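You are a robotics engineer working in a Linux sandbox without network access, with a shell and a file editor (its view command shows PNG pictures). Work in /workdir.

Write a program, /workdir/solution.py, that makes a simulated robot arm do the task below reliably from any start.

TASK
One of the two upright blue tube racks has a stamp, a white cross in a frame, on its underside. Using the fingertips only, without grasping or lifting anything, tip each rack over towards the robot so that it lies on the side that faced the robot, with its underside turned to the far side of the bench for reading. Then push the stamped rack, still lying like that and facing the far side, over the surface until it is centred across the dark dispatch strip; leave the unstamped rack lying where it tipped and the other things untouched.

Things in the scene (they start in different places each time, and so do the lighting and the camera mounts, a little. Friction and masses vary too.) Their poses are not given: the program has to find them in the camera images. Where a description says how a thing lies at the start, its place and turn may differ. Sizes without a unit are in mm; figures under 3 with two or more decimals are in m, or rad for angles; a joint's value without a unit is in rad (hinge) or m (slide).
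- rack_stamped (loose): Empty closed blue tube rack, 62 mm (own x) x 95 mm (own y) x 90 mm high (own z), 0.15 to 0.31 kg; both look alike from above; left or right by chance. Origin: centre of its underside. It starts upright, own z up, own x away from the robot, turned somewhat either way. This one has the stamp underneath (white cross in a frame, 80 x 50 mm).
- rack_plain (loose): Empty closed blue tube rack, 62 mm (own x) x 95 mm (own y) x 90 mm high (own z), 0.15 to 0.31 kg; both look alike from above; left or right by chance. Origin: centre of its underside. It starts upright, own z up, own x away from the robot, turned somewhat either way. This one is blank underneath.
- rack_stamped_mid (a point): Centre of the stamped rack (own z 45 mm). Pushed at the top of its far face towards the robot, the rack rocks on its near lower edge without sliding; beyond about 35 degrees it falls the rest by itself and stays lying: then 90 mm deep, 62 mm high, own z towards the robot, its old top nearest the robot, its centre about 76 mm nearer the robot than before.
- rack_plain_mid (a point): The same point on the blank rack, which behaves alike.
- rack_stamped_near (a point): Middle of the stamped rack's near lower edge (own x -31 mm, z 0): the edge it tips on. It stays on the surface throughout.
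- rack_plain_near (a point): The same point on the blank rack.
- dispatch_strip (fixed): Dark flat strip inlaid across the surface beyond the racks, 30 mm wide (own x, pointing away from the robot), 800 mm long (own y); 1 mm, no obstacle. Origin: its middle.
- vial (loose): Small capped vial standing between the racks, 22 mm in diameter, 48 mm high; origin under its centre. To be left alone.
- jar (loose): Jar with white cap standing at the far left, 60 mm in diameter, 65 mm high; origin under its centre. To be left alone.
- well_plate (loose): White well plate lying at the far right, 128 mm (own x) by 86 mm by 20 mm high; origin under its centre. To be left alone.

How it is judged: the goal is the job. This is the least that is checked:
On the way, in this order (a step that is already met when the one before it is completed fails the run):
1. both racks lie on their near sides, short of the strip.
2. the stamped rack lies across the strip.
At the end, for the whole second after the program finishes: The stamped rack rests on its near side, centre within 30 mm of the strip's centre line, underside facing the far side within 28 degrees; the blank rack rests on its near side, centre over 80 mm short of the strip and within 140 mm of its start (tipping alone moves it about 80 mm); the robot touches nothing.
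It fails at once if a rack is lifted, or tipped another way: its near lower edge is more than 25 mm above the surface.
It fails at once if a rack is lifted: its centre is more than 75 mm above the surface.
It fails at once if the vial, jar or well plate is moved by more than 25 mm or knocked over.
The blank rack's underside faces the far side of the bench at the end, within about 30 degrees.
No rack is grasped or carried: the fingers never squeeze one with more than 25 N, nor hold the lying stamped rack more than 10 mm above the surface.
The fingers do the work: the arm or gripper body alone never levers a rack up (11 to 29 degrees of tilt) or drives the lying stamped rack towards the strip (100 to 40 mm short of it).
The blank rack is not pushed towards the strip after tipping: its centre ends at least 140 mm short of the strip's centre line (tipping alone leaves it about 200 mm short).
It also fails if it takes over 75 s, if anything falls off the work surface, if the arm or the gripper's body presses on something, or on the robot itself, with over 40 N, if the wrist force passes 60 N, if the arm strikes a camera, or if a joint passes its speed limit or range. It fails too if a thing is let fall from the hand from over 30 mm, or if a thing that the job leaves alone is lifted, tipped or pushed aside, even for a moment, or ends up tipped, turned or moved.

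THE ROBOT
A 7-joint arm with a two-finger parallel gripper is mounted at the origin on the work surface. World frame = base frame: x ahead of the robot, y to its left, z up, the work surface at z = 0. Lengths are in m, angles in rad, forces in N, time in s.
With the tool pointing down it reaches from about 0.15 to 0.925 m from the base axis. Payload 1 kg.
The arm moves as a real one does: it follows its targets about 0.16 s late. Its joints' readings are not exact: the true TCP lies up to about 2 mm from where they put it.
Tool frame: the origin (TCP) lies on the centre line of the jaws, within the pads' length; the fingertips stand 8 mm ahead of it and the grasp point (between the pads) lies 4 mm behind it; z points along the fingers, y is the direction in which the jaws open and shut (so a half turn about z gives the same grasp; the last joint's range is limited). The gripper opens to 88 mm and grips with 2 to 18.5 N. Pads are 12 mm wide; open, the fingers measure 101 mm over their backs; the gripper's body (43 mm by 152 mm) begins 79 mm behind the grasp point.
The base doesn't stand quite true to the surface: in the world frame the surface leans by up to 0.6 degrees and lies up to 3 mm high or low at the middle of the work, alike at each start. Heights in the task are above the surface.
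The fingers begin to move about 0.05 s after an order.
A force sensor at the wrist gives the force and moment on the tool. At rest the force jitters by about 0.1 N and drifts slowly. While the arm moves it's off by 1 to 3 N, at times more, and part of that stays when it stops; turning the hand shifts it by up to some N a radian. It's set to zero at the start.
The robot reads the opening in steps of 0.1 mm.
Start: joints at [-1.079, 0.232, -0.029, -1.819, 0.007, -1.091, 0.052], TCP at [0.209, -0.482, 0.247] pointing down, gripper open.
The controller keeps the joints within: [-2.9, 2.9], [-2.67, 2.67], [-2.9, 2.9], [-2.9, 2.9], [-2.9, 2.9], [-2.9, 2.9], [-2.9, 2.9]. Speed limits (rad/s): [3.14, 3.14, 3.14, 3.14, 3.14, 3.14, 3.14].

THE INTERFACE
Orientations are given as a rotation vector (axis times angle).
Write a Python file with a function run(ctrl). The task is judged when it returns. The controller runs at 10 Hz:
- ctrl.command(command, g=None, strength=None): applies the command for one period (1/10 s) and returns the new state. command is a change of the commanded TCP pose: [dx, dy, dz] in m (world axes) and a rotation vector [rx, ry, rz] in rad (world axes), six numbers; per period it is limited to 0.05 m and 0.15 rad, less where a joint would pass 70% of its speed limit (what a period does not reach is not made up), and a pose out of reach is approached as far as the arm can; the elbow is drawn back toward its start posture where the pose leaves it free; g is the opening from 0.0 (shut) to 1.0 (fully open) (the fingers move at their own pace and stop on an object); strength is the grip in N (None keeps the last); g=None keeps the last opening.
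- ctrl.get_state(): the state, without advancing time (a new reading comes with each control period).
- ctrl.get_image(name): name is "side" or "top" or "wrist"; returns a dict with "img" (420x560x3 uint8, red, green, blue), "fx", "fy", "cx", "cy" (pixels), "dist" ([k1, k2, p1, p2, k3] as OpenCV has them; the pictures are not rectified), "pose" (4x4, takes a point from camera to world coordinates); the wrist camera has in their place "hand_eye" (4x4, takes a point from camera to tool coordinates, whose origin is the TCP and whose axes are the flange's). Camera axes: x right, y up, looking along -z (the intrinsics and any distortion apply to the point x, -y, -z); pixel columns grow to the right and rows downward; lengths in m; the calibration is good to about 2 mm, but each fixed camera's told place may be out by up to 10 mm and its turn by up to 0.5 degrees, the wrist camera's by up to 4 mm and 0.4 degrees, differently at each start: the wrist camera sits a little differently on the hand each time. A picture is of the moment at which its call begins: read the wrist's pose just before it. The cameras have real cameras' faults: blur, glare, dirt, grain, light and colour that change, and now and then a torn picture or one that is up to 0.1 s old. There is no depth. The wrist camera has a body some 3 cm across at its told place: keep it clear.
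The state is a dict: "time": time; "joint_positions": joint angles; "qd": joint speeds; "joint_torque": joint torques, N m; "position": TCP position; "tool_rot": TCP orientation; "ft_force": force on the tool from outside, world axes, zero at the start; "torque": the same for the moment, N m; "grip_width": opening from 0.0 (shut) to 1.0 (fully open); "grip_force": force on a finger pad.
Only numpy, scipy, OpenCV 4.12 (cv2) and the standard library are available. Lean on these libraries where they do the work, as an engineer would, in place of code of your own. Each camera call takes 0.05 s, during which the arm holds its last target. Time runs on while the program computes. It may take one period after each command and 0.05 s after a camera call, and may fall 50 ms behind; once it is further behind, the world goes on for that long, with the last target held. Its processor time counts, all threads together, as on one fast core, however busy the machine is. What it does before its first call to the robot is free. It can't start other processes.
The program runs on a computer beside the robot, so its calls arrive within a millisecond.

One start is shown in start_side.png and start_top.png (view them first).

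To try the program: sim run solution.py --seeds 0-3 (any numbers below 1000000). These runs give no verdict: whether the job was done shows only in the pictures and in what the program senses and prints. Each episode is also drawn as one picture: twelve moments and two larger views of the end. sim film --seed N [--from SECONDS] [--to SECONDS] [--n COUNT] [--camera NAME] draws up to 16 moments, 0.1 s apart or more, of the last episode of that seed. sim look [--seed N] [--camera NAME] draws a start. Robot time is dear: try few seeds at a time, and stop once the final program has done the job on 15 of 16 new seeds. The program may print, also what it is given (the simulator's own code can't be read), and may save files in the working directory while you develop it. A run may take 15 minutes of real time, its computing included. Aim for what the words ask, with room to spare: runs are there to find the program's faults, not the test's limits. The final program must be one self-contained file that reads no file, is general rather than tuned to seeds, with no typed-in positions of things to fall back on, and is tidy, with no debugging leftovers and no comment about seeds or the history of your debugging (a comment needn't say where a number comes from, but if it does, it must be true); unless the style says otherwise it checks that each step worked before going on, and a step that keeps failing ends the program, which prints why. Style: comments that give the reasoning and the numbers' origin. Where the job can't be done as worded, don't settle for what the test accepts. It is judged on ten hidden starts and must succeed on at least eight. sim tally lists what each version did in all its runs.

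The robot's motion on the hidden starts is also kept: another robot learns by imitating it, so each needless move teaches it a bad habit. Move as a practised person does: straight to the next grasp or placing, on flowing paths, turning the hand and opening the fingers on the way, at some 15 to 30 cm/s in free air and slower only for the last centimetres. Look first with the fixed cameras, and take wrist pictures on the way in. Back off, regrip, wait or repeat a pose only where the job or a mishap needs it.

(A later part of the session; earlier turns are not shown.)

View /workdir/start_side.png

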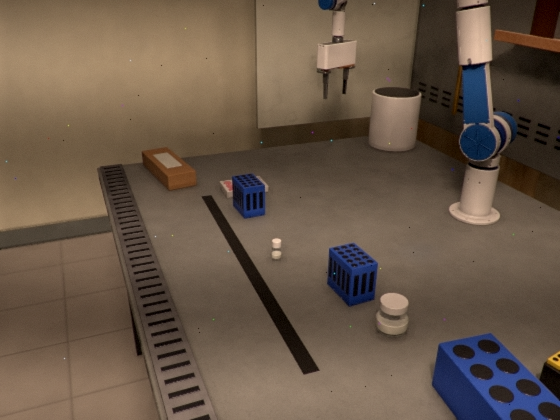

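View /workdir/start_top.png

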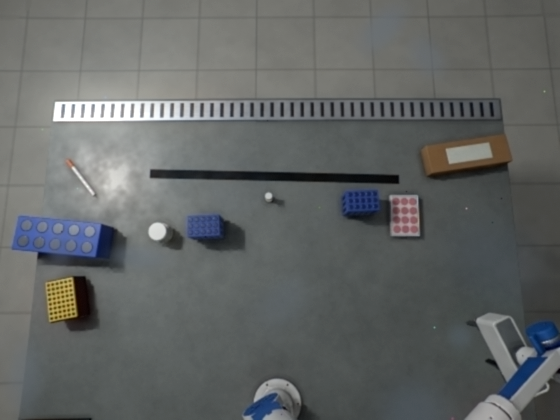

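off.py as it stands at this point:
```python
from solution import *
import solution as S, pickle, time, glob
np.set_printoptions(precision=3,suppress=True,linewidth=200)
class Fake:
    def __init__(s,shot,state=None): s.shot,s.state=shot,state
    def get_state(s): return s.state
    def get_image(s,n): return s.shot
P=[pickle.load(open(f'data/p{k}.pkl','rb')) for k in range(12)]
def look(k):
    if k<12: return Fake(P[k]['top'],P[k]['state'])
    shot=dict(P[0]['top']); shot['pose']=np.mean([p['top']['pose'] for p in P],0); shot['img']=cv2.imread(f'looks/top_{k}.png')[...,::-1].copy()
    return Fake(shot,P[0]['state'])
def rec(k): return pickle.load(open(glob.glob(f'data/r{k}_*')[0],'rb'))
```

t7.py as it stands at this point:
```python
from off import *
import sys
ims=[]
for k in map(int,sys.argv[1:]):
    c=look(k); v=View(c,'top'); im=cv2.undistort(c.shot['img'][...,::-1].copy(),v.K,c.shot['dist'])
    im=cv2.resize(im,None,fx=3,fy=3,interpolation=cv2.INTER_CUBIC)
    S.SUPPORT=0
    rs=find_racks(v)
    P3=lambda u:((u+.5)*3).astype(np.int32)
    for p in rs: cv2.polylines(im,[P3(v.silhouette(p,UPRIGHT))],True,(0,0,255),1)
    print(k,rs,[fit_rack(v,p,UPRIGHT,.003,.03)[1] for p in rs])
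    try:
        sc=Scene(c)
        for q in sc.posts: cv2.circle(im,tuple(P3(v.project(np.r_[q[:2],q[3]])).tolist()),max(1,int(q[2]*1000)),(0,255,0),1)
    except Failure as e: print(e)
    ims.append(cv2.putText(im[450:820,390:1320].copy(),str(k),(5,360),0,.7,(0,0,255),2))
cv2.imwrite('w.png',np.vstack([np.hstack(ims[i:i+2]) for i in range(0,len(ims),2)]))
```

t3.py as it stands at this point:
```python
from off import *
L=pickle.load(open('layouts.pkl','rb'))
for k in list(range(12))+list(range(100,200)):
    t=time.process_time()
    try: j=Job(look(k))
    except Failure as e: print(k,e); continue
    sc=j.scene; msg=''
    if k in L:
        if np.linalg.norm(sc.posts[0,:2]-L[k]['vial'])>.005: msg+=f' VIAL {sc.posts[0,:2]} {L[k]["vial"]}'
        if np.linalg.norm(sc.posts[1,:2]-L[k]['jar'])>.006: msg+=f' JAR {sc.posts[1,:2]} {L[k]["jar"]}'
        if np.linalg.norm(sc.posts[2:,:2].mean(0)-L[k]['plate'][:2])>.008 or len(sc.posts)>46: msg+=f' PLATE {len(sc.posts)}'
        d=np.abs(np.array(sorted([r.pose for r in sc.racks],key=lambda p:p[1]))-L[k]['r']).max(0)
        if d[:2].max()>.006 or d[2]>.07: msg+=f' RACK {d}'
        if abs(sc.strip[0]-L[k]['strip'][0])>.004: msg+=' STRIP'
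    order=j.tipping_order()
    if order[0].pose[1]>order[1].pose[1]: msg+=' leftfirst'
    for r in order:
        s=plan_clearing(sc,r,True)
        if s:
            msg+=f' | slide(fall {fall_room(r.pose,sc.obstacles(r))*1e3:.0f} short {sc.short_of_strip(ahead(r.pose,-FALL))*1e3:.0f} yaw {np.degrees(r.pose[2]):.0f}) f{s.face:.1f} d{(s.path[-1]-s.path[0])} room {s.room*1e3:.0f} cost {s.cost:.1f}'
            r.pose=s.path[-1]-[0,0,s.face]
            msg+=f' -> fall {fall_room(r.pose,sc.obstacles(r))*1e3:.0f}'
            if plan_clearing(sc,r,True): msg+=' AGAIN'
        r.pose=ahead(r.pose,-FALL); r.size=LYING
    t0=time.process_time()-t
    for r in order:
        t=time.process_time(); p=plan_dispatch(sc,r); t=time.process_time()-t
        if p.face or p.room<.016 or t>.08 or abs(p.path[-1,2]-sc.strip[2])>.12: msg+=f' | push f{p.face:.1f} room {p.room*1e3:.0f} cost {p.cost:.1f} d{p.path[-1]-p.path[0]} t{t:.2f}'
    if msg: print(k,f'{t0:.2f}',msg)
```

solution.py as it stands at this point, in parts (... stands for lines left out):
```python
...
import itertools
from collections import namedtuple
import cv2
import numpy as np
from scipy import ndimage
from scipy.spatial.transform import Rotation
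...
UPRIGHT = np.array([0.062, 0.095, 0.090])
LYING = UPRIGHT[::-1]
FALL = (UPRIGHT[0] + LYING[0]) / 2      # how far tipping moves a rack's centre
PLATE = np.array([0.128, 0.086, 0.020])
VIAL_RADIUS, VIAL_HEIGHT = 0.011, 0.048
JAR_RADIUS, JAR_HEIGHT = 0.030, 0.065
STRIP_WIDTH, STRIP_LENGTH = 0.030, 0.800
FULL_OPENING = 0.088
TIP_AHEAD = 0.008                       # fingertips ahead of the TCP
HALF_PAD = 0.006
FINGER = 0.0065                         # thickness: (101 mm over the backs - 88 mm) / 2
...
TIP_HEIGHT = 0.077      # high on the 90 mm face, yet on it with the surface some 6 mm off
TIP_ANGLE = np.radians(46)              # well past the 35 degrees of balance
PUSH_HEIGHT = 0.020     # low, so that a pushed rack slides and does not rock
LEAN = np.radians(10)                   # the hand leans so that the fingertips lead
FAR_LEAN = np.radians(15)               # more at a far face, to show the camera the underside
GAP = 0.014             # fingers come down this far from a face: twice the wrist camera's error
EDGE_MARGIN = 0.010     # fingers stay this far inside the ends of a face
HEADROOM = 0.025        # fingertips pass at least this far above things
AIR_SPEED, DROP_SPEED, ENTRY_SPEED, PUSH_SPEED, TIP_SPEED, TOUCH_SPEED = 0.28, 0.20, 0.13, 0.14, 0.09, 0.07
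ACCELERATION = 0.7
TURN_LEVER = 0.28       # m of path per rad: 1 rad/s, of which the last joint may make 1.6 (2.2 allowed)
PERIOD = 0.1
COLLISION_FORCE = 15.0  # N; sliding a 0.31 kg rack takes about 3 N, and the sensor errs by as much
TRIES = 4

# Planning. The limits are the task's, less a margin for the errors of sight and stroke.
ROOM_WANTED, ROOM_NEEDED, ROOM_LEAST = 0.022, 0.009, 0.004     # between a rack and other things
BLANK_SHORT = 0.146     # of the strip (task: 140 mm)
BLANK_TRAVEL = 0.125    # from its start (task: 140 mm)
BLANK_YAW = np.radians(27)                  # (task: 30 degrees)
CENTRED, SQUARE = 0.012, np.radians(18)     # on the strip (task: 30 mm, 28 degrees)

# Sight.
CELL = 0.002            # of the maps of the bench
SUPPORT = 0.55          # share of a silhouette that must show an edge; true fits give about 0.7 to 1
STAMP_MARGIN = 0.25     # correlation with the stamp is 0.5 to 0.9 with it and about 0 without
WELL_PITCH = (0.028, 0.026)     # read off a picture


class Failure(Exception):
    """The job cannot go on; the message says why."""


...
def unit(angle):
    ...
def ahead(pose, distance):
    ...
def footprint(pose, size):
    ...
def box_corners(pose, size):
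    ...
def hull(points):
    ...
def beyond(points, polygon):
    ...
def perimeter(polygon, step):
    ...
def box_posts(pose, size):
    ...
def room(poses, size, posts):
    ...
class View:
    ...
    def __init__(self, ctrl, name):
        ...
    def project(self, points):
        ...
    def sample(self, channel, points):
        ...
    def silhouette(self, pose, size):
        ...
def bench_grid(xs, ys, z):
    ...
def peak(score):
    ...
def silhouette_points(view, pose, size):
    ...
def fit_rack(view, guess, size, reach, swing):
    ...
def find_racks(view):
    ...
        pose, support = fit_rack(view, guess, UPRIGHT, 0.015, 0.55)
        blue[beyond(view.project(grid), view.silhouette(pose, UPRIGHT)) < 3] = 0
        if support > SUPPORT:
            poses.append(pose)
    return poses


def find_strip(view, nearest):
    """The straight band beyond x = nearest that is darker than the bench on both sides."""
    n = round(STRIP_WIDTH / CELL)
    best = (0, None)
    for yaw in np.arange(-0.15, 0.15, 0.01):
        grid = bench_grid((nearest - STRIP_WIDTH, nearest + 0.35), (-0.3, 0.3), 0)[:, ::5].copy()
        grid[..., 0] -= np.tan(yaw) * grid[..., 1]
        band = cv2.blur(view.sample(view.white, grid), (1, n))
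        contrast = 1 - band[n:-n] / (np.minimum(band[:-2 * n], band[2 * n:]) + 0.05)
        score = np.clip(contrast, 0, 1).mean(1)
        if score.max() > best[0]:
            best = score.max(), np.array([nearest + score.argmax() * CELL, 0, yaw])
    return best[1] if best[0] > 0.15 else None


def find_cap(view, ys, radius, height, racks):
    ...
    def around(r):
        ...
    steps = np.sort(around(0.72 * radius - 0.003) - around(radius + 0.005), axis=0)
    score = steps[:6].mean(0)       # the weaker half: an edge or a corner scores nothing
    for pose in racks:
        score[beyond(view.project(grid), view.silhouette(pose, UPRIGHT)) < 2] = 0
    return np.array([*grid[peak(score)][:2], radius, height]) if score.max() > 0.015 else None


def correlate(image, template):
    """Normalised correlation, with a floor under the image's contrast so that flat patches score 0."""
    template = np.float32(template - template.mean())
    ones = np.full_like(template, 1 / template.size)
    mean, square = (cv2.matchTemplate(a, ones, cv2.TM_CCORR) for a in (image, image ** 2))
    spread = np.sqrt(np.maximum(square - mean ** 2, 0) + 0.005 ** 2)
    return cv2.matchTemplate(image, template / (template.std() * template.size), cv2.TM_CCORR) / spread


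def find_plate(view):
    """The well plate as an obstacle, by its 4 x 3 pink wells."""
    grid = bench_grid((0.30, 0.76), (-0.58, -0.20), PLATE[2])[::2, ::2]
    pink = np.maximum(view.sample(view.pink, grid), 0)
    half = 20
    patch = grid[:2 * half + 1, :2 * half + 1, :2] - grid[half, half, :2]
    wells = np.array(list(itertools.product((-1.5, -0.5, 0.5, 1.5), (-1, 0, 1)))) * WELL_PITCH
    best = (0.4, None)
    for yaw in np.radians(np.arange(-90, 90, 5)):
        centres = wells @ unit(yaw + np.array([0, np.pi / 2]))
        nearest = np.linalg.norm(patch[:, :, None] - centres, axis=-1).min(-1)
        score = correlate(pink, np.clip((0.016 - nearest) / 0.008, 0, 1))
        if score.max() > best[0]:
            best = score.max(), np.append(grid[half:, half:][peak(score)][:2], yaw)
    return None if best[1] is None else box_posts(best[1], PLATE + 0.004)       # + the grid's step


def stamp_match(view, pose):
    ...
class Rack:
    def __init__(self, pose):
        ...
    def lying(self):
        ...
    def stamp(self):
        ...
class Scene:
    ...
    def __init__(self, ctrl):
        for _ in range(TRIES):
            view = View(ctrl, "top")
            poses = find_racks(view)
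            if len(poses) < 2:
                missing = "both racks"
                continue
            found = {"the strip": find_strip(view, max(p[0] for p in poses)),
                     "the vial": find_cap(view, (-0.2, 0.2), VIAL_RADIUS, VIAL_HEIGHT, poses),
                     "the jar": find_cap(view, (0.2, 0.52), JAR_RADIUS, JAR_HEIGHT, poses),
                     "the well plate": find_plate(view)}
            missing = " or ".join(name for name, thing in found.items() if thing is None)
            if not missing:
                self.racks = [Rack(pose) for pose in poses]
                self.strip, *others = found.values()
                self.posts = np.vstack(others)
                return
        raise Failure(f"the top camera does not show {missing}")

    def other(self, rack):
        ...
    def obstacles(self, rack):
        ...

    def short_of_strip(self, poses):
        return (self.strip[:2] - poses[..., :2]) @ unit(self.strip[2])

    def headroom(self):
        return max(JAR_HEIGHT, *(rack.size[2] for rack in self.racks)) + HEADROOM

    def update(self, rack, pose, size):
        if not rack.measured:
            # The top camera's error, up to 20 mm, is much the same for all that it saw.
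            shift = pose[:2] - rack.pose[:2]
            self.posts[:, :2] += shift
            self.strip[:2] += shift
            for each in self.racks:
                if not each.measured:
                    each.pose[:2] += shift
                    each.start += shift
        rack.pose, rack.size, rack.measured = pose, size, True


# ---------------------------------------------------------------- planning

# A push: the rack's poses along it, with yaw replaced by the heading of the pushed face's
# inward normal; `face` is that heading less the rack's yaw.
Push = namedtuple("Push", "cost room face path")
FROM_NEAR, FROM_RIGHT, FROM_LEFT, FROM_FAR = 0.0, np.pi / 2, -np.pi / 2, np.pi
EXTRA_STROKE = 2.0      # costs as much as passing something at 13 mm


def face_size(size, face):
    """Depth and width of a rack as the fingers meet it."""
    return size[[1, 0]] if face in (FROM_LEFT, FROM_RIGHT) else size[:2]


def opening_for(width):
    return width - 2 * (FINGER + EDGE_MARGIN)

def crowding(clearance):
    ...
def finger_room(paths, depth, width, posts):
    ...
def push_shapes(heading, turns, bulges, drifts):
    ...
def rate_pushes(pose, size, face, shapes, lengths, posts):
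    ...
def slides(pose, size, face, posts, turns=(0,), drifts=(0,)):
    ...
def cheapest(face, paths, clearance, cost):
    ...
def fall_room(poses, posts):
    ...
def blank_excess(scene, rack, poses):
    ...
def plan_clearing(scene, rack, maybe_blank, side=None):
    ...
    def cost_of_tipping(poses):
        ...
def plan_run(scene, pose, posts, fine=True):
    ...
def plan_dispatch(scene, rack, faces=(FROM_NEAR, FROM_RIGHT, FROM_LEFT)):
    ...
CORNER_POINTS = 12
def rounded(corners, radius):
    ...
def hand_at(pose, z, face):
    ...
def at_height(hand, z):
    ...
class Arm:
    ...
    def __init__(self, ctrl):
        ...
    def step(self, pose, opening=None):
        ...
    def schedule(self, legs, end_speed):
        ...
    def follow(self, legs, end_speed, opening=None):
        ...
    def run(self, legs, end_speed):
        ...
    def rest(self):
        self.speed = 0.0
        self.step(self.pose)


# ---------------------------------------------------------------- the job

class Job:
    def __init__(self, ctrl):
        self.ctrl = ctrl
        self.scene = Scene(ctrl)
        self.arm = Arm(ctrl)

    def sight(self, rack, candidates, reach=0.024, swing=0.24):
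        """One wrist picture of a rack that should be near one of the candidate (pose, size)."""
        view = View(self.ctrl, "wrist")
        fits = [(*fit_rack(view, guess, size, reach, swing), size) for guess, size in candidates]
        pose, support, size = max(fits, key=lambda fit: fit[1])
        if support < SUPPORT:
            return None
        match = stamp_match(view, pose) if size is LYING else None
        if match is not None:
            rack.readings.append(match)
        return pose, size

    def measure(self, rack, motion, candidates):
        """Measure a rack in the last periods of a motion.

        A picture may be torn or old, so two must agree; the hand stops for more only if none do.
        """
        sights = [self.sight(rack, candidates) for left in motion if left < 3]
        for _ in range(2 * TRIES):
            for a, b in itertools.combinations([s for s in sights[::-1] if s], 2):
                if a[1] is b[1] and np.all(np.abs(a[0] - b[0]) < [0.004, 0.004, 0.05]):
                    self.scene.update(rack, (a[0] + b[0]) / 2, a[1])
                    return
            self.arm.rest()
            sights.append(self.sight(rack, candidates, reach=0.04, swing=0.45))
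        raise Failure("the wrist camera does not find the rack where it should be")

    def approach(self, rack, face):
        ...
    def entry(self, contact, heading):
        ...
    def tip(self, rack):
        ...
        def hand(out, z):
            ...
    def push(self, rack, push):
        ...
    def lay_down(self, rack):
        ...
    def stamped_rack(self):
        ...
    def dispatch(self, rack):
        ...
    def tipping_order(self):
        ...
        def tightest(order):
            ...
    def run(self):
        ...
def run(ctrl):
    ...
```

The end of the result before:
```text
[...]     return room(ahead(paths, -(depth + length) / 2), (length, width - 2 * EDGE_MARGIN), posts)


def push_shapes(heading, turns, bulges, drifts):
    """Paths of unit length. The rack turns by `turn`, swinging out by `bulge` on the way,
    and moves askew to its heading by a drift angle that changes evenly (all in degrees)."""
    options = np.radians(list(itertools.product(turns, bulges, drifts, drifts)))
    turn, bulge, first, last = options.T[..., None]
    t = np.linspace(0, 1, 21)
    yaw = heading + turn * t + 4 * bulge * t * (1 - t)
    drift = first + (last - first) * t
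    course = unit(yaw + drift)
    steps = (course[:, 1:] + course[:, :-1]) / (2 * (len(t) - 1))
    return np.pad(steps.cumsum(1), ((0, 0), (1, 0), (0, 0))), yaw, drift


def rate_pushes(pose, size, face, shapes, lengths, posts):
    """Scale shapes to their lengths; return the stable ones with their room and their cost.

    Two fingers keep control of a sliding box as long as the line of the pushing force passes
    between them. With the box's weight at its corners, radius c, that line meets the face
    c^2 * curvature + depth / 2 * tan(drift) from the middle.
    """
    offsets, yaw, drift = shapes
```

```bash
cd /workdir; export OMP_NUM_THREADS=1 OPENBLAS_NUM_THREADS=1; cat > t12.py <<'E'
from off import *
for k in range(2,len(glob.glob('data/r*'))):
    r=rec(k); e=[e for e in r['log'] if e['name']=='wrist'][-1]; v=View(Fake(e['shot'],e['state']),'wrist')
    st=r['strip']; rk=min(r['racks'],key=lambda p:abs(p[0]-st[0])); p,q=fit_rack(v,rk,LYING,.02,.1)
    xs=[]
    for dy in (-.085,.085):
        g=bench_grid((p[0]-.06,p[0]+.06),(p[1]+dy-.01,p[1]+dy+.01),0); m=np.convolve(v.sample(v.white,g).mean(1),np.ones(15),'valid'); xs.append(g[m.argmin()+7,0,0])
    vial=r['posts'][0]; d=[]
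    for e in r['log']:
        if e['name']!='wrist': continue
        v=View(Fake(e['shot'],e['state']),'wrist'); u=v.project(np.r_[vial[:2],.048])
        if np.linalg.norm(v.eye[:2]-vial[:2])<.12 and u[1]<245:
            c=find_cap(v,(vial[1]-.04,vial[1]+.04),.011,.048,[])
            if c is not None and np.linalg.norm(c[:2]-vial[:2])<.03: d.append(c[:2]-vial[:2])
    print(k,'rack-strip mm',round((p[0]-np.mean(xs))*1e3,1),'vial err',np.median(d,0)*1e3 if d else None,len(d))
E
python3 t12.py
for s in $(seq 200 349); do f=$(sim look --seed $s --camera top | awk '/picture/{print $2}'); cp $f looks/top_$s.png; done
sed -i 's/list(range(12))+list(range(100,200))/range(200,350)/' t3.py; python3 t3.py
cat > t13.py <<'E'
from off import *
ims=[]
for k in range(200,350):
    c=look(k)
    try: sc=Scene(c)
    except Failure: continue
    v=View(c,'top'); im=cv2.undistort(c.shot['img'][...,::-1].copy(),v.K,c.shot['dist']); row=[]
    for q in (sc.posts[0],sc.posts[1],np.r_[sc.posts[2:,:2].mean(0),0,.02]):
        row.append(cv2.getRectSubPix(im,(48,48),tuple(v.project(np.r_[q[:2],q[3]]))))
    ims.append(np.hstack(row))
while len(ims)%10: ims.append(ims[0]*0)
cv2.imwrite('w.png',np.vstack([np.hstack(ims[i:i+10]) for i in range(0,len(ims),10)]))
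E
python3 t13.py
```

View /workdir/w.png

```text
2 rack-strip mm 0.0 vial err [-1.35  3.  ] 2
3 rack-strip mm -5.0 vial err [7.9 2. ] 5
4 rack-strip mm -3.0 vial err [ 3.35 -2.  ] 6
5 rack-strip mm -2.0 vial err [2.15 2.  ] 3
6 rack-strip mm 3.0 vial err [-0.35 -2.  ] 5
7 rack-strip mm 4.0 vial err [-1.1 -4. ] 13
8 rack-strip mm 2.0 vial err [-3.7  0. ] 6
9 rack-strip mm 5.0 vial err None 0
10 rack-strip mm -3.0 vial err [ 2.4 -1. ] 6
11 rack-strip mm -2.0 vial err None 0
12 rack-strip mm 5.0 vial err None 0
13 rack-strip mm -5.0 vial err [3.95 0.  ] 6
204 0.14  | push f-1.6 room 98 cost 7.6 d[ 0.008 -0.049  0.   ] t0.02
207 0.14  | push f1.6 room 60 cost 8.7 d[-0.    0.06  0.  ] t0.03
216 0.14  | slide(fall 6 short 188 yaw 1) f-1.6 d[ 0.   -0.02  0.  ] room 36 cost 0.4 -> fall 26
219 0.14  | slide(fall 91 short 127 yaw 6) f3.1 d[-0.03  -0.002 -0.105] room 100 cost 0.7 -> fall 99
220 0.13  | push f-1.6 room 71 cost 6.5 d[-0.001 -0.04   0.   ] t0.02
224 0.15  leftfirst | slide(fall -15 short 290 yaw 4) f1.6 d[-0.001  0.05  -0.105] room 73 cost 1.3 -> fall 21 | slide(fall 85 short 136 yaw -3) f3.1 d[-0.02   0.001  0.   ] room 100 cost 0.5 -> fall 69
234 0.14  | push f-1.6 room 29 cost 9.0 d[-0.004 -0.07   0.   ] t0.03
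235 0.14  | push f1.6 room 100 cost 8.3 d[0.004 0.07  0.   ] t0.02
239 the top camera does not show the well plate
243 0.13  | push f-1.6 room 51 cost 6.5 d[ 0.037 -0.082  0.   ] t0.02
247 0.14  | slide(fall -32 short 188 yaw 16) f-1.6 d[ 0.014 -0.079  0.   ] room 9 cost 9.0 -> fall 25
250 0.14  | slide(fall -25 short 299 yaw 15) f1.6 d[-0.009  0.039 -0.105] room 60 cost 1.5 -> fall 26
252 0.13  | push f1.6 room 91 cost 9.4 d[0.02  0.078 0.   ] t0.03
257 0.14  | push f0.0 room 15 cost 5.1 d[ 0.177 -0.007 -0.085] t0.00
263 0.14  | slide(fall 56 short 322 yaw 28) f3.1 d[-0.018 -0.008 -0.105] room 45 cost 1.4 -> fall 59
267 0.14  | push f0.0 room 12 cost 7.3 d[ 0.196  0.012 -0.12 ] t0.02
268 0.14  | slide(fall 57 short 125 yaw 12) f3.1 d[-0.03  -0.005 -0.105] room 100 cost 0.9 -> fall 58
272 0.14  | push f1.6 room 69 cost 8.5 d[0.004 0.06  0.   ] t0.03
274 0.15  | slide(fall 100 short 123 yaw 16) f3.1 d[-0.029 -0.007 -0.105] room 99 cost 1.1 -> fall 100
275 0.14  | push f0.0 room 15 cost 5.0 d[ 0.183 -0.004  0.08 ] t0.00
277 0.14  | slide(fall -17 short 200 yaw -5) f-1.6 d[-0.003 -0.04   0.   ] room 53 cost 1.0 -> fall 23
278 0.14  | push f0.0 room 14 cost 9.1 d[ 0.299  0.077 -0.225] t0.01
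281 0.14  | push f1.6 room 98 cost 9.5 d[-0.001  0.06   0.   ] t0.02
285 0.14  | slide(fall 100 short 119 yaw -2) f3.1 d[-0.04   0.001  0.   ] room 100 cost 0.9 -> fall 100
287 0.14  | slide(fall 47 short 139 yaw 19) f3.1 d[-0.019 -0.006  0.   ] room 100 cost 1.1 -> fall 36
292 0.14  | push f0.0 room 13 cost 5.7 d[ 0.168 -0.013  0.08 ] t0.02
293 0.14  | slide(fall -25 short 179 yaw -4) f-1.6 d[-0.003 -0.05   0.   ] room 44 cost 1.1 -> fall 25
295 0.15  | slide(fall -22 short 209 yaw -2) f1.6 d[0.002 0.05  0.   ] room 33 cost 1.1 -> fall 28
296 0.14  | slide(fall 8 short 224 yaw 1) f1.6 d[-0.    0.01  0.  ] room 21 cost 0.7 -> fall 18
299 0.14  | slide(fall -2 short 165 yaw 1) f-1.6 d[ 0.   -0.03  0.  ] room 20 cost 0.8 -> fall 28
301 0.15  | slide(fall -28 short 183 yaw 19) f-1.6 d[ 0.016 -0.047  0.   ] room 46 cost 1.7 -> fall 22
307 0.15  | slide(fall 24 short 128 yaw -5) f3.1 d[-0.03   0.003  0.   ] room 59 cost 0.8 -> fall 24
311 0.14  | slide(fall 1 short 210 yaw -10) f1.6 d[0.004 0.02  0.   ] room 41 cost 0.8 -> fall 21
313 0.14  | push f-1.6 room 78 cost 8.8 d[ 0.005 -0.04   0.   ] t0.03
314 0.14  | push f0.0 room 2 cost 15.8 d[0.239 0.004 0.025] t0.03
327 0.14  | slide(fall 35 short 137 yaw -4) f3.1 d[-0.02   0.001  0.   ] room 50 cost 0.5 -> fall 35
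328 0.14  | push f0.0 room 9 cost 13.5 d[0.256 0.124 0.155] t0.03
329 0.14  leftfirst | slide(fall 44 short 117 yaw 1) f3.1 d[-0.04 -0.    0.  ] room 67 cost 0.8 -> fall 44 | push f1.6 room 66 cost 9.8 d[0.006 0.08  0.   ] t0.03
330 0.14  | slide(fall 100 short 130 yaw -3) f3.1 d[-0.03   0.001  0.   ] room 100 cost 0.7 -> fall 100
332 0.13  | push f1.6 room 45 cost 7.9 d[0.01  0.039 0.   ] t0.03
333 0.14  | slide(fall 9 short 139 yaw 18) f3.1 d[-0.019 -0.007  0.105] room 58 cost 2.6 -> fall 20
335 0.14  | slide(fall -22 short 222 yaw 7) f-1.6 d[ 0.006 -0.05   0.   ] room 31 cost 1.3 -> fall 28
336 0.14  | slide(fall -27 short 266 yaw -3) f-1.6 d[-0.    -0.05   0.105] room 62 cost 1.3 -> fall 23
341 0.13  | push f-1.6 room 100 cost 8.0 d[ 0.024 -0.055  0.   ] t0.02
342 0.14  | push f1.6 room 88 cost 8.0 d[0.006 0.04  0.   ] t0.03
```

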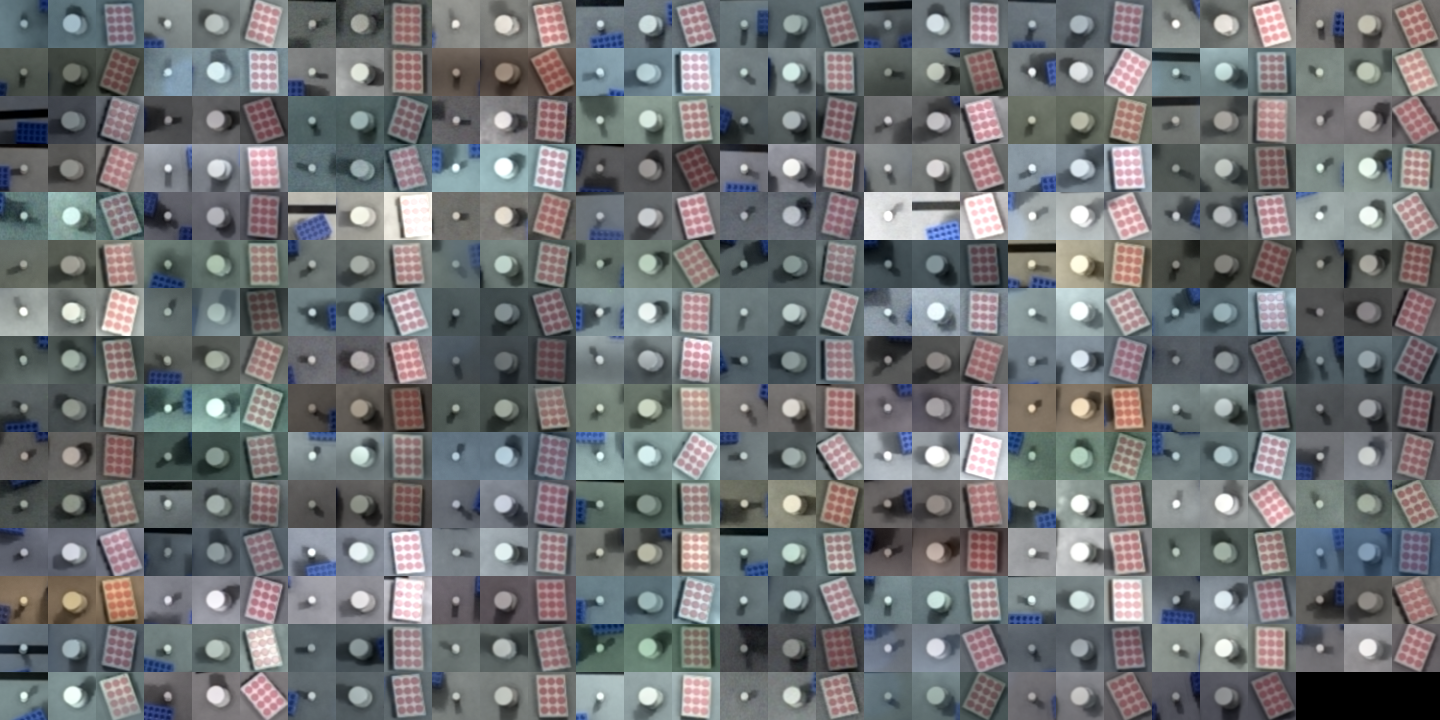

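```bash
cd /workdir; python3 t7.py 220 243 247 239 314 328; for s in 220 243 247 239; do f=$(sim look --seed $s --camera side | awk '/picture/{print $2}'); cp $f looks/side_$s.png; done; python3 -c "
import cv2,numpy as np
a=[cv2.imread(f'looks/side_{s}.png') for s in (220,243,247,239)]
cv2.imwrite('m_side.png',np.vstack([np.hstack(a[:2]),np.hstack(a[2:])]))"
```

View /workdir/w.png

View /workdir/m_side.png

```text
220 [array([ 0.609,  0.012, -0.02 ]), array([ 0.457, -0.199,  0.085])] [np.float64(1.0), np.float64(1.0)]
243 [array([0.603, 0.138, 0.075]), array([ 0.632, -0.03 ,  0.42 ])] [np.float64(1.0), np.float64(0.9814814814814815)]
247 [array([ 0.583, -0.252, -0.125]), array([0.578, 0.227, 0.275])] [np.float64(1.0), np.float64(1.0)]
239 [array([ 0.584,  0.156, -0.02 ]), array([ 0.56 , -0.248, -0.385])] [np.float64(1.0), np.float64(1.0)]
the top camera does not show the well plate
314 [array([ 0.545, -0.1  ,  0.005]), array([ 0.519,  0.032, -0.265])] [np.float64(0.9824561403508771), np.float64(1.0)]
328 [array([ 0.515,  0.008, -0.01 ]), array([ 0.523, -0.133,  0.07 ])] [np.float64(1.0), np.float64(1.0)]
```

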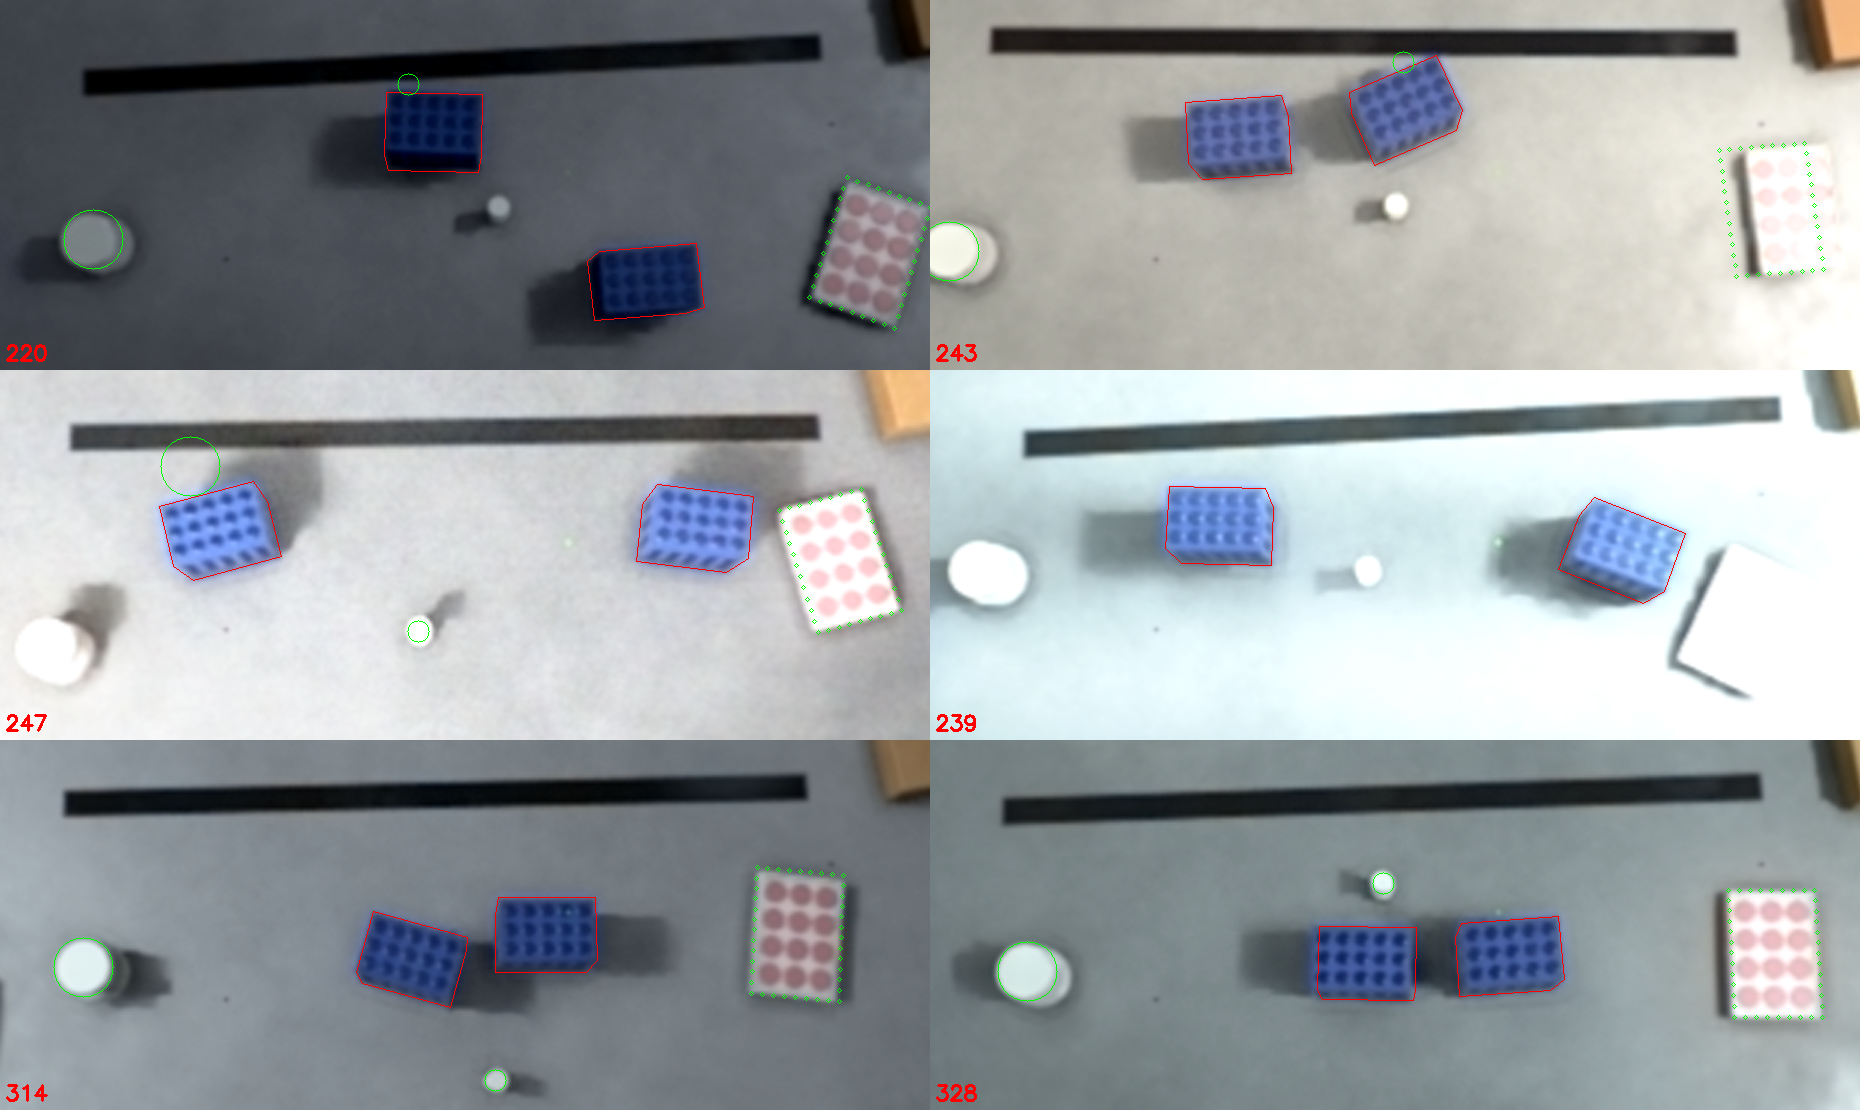

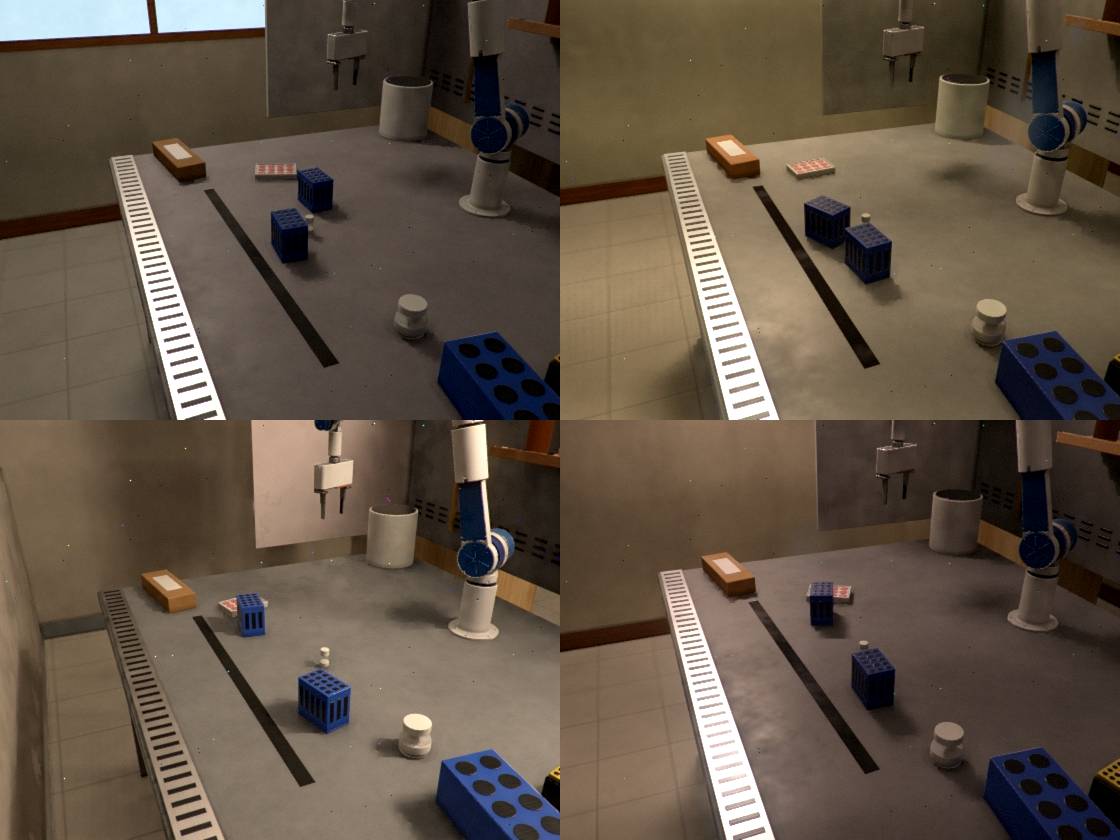

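```bash
cd /workdir; python3 - <<'E'
s=open('solution.py').read()
def rep(a,b):
    global s
    assert s.count(a)==1,a
    s=s.replace(a,b)
def sect(a,b,new):
    global s
    i=s.index(a); j=s.index(b,i) if b else len(s)
    s=s[:i]+new+s[j:]
sect('def find_strip','def correlate','''def band_grid(line, xs, ys):
    """Points on the bench in rows parallel to a line (x, y, yaw of its normal); xs count from it."""
    grid = bench_grid(xs, ys, 0)[:, ::5].copy()
    grid[..., 0] += line[0] - np.tan(line[2]) * (grid[..., 1] - line[1])
    return grid


def dark_band(view, line, xs, ys):
    """Contrast and place of the strip-wide band, parallel to a line, that is darkest against both sides."""
    n = round(STRIP_WIDTH / CELL)
    grid = band_grid(line, (xs[0] - STRIP_WIDTH, xs[1] + STRIP_WIDTH), ys)
    band = cv2.blur(view.sample(view.white, grid), (1, n))
    contrast = 1 - band[n:-n] / (np.minimum(band[:-2 * n], band[2 * n:]) + 0.05)
    score = np.clip(contrast, 0, 1).mean(1)
    return score.max(), line + [xs[0] + score.argmax() * CELL, 0, 0]


def find_strip(view, nearest):
    """The strip's centre line, somewhere beyond x = nearest."""
    bands = [dark_band(view, np.array([nearest, 0, yaw]), (0, 0.32), (-0.3, 0.3))
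             for yaw in np.arange(-0.15, 0.15, 0.01)]
    contrast, line = max(bands, key=lambda band: band[0])
    return line if contrast > STRIP_CONTRAST else None


def find_cap(view, ys, radius, height, racks):
    """A white disc at the given height: brighter inside its rim than outside, all the way round."""
    grid = bench_grid((0.34, 0.76), ys, height)
    white = view.sample(view.white, grid)
    # Whatever is darker than the bench counts as bench, or a gap between dark things would pass.
    bench = cv2.medianBlur(cv2.convertScaleAbs(white, alpha=100), 91) / np.float32(100)
    light = cv2.GaussianBlur(np.log(np.maximum(white / (bench + 0.01), 0.97)), (0, 0), 1.2)
    ring = unit(np.arange(12) * np.pi / 6)

    def around(r):
        return np.array([ndimage.shift(light, step, order=0, mode="nearest") for step in ring * r / CELL])

    steps = np.sort(around(0.72 * radius - 0.003) - around(radius + 0.005), axis=0)
    score = steps[:6].mean(0)       # the weaker half: an edge or a corner scores nothing
    for pose in racks:
        score[beyond(grid[..., :2], footprint(pose, UPRIGHT)) < radius] = 0
    return np.array([*grid[peak(score)][:2], radius, height]) if score.max() > 0.005 else None


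''')
rep('WELL_PITCH =','STRIP_CONTRAST = 0.15   # the strip is some 0.5 to 0.9 darker than the bench, as a share\nWELL_PITCH =')
rep('''def find_plate(view):
    """The well plate as an obstacle, by its 4 x 3 pink wells."""''','''def find_plate(view, margin):
    """The well plate, found by its 4 x 3 pink wells, as an obstacle with a margin all round."""''')
rep('PLATE + 0.004)       # + the grid\'s step','PLATE + [2 * margin, 2 * margin, 0])')
rep('''            found = {''','''            plate = find_plate(view, CELL)
            if plate is None:       # glare burns it out; the wrist camera has it too, in its own frame
                plate = find_plate(View(ctrl, "wrist"), 0.012)
            found = {''')
rep('"the well plate": find_plate(view)}','"the well plate": plate}')
rep('the top camera does not show {missing}','the cameras do not show {missing}')
rep('''                self.posts = np.vstack(others)
''','''                self.posts = np.vstack(others)
                self.strip_measured = False
''')
sect('    def update(self','# ------','''    def update(self, rack, pose, size):
        if not rack.measured:
            # The top camera's error, up to 20 mm, is much the same for all that it saw.
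            # Each rack gives one measure of it, so the second counts by half.
            other = self.other(rack)
            shift = (pose[:2] - rack.pose[:2]) / (1 + other.measured)
            self.posts[:, :2] += shift
            if not self.strip_measured:
                self.strip[:2] += shift
            if not other.measured:
                other.pose[:2] += shift
            rack.start = pose[:2].copy()
        rack.pose, rack.size, rack.measured = pose, size, True

    def update_strip(self, view, y):
        """Measure the strip around y, if a wrist picture has that part in the clear."""
        ys = (y - 0.12, y + 0.12)
        pixels = view.project(band_grid(self.strip, (-0.05, 0.05), ys))
        if np.all((pixels > 0) & (pixels < [view.white.shape[1], 0.6 * view.white.shape[0]])):
            contrast, line = dark_band(view, self.strip, (-0.02, 0.02), ys)
            if contrast > STRIP_CONTRAST:
                self.strip, self.strip_measured = line, True


''')
rep('        return pose, size\n','        return Sight(pose, size, view)\n')
rep('''                if a[1] is b[1] and np.all(np.abs(a[0] - b[0]) < [0.004, 0.004, 0.05]):
                    self.scene.update(rack, (a[0] + b[0]) / 2, a[1])
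''','''                if a.size is b.size and np.all(np.abs(a.pose - b.pose) < [0.004, 0.004, 0.05]):
                    self.scene.update(rack, (a.pose + b.pose) / 2, a.size)
                    self.scene.update_strip(a.view, rack.pose[1])
''')
rep('class Job:','Sight = namedtuple("Sight", "pose size view")\n\n\nclass Job:')
rep('BLANK_SHORT = 0.146','BLANK_SHORT = 0.147')
rep("TURN_LEVER = 0.28       # m of path per rad: 1 rad/s, of which the last joint may make 1.6 (2.2 allowed)",
"TURN_LEVER = 0.28       # m of path per rad: turns of 1 rad/s keep the last joint under its 2.2 rad/s")
open('solution.py','w').write(s)
E
export OMP_NUM_THREADS=1 OPENBLAS_NUM_THREADS=1
sed -i 's/range(200,350)/list(range(12))+list(range(100,350))/; s/(48,48)/(36,36)/; s/%10/%15/; s/i+10/i+15/; s/len(ims),10/len(ims),15/; s/except Failure: continue/except Exception as e: print(k,repr(e)); continue/' t13.py; python3 t13.py
cat > t14.py <<'E'
from off import *
for k,p in enumerate(P):
    a=find_plate(View(Fake(p['top'],p['state']),'top'),0); b=find_plate(View(Fake(p['wrist'],p['state']),'wrist'),0)
    print(k,None if b is None else (a[:,:2].mean(0)-b[:,:2].mean(0))*1e3)
for k in range(2,14):
    r=rec(k); o=[]
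    for e in [e for e in r['log'] if e['name']=='wrist' and e['fits']][2::3]:
        sc=Scene.__new__(Scene); sc.strip=r['strip'].copy(); sc.strip_measured=False
        sc.update_strip(View(Fake(e['shot'],e['state']),'wrist'),e['fits'][0][3][1])
        o.append(round((sc.strip[0]-r['strip'][0])*1e3) if sc.strip_measured else None)
    print(k,o)
E
python3 t14.py
```

View /workdir/w.png

```text
239 KeyError('hand_eye')
0 [ 4. -4.]
1 [-12.  12.]
2 [ 0. -8.]
3 [0. 8.]
4 [12.  0.]
5 [-4.  8.]
6 [ 0. -4.]
7 [-0. -4.]
8 [ 4. -4.]
9 [12.  8.]
10 [0. 4.]
11 [ 24. -12.]
2 [None, None, -2, None, None, -2]
3 [6, None, None, None, 4, 6, 4, 4]
4 [None, None, None, None, 4, None, None, 4]
5 [None, None, None, None, 6, None, None, 4]
6 [-2, None, None, None, None, 0]
7 [-4, -4, None, None, -4, None, None, -4]
8 [-4, None, None, None, None, None, None, -4]
9 [None, None, None, -2, None, None, -6]
10 [None, None, 2, 2, 2, 2]
11 [None, None, 2, None, None, 2]
12 [-2, -2, -4, -4, -2, None, None, -2]
13 [2, None, None, None, -4, None, None, 2]
```

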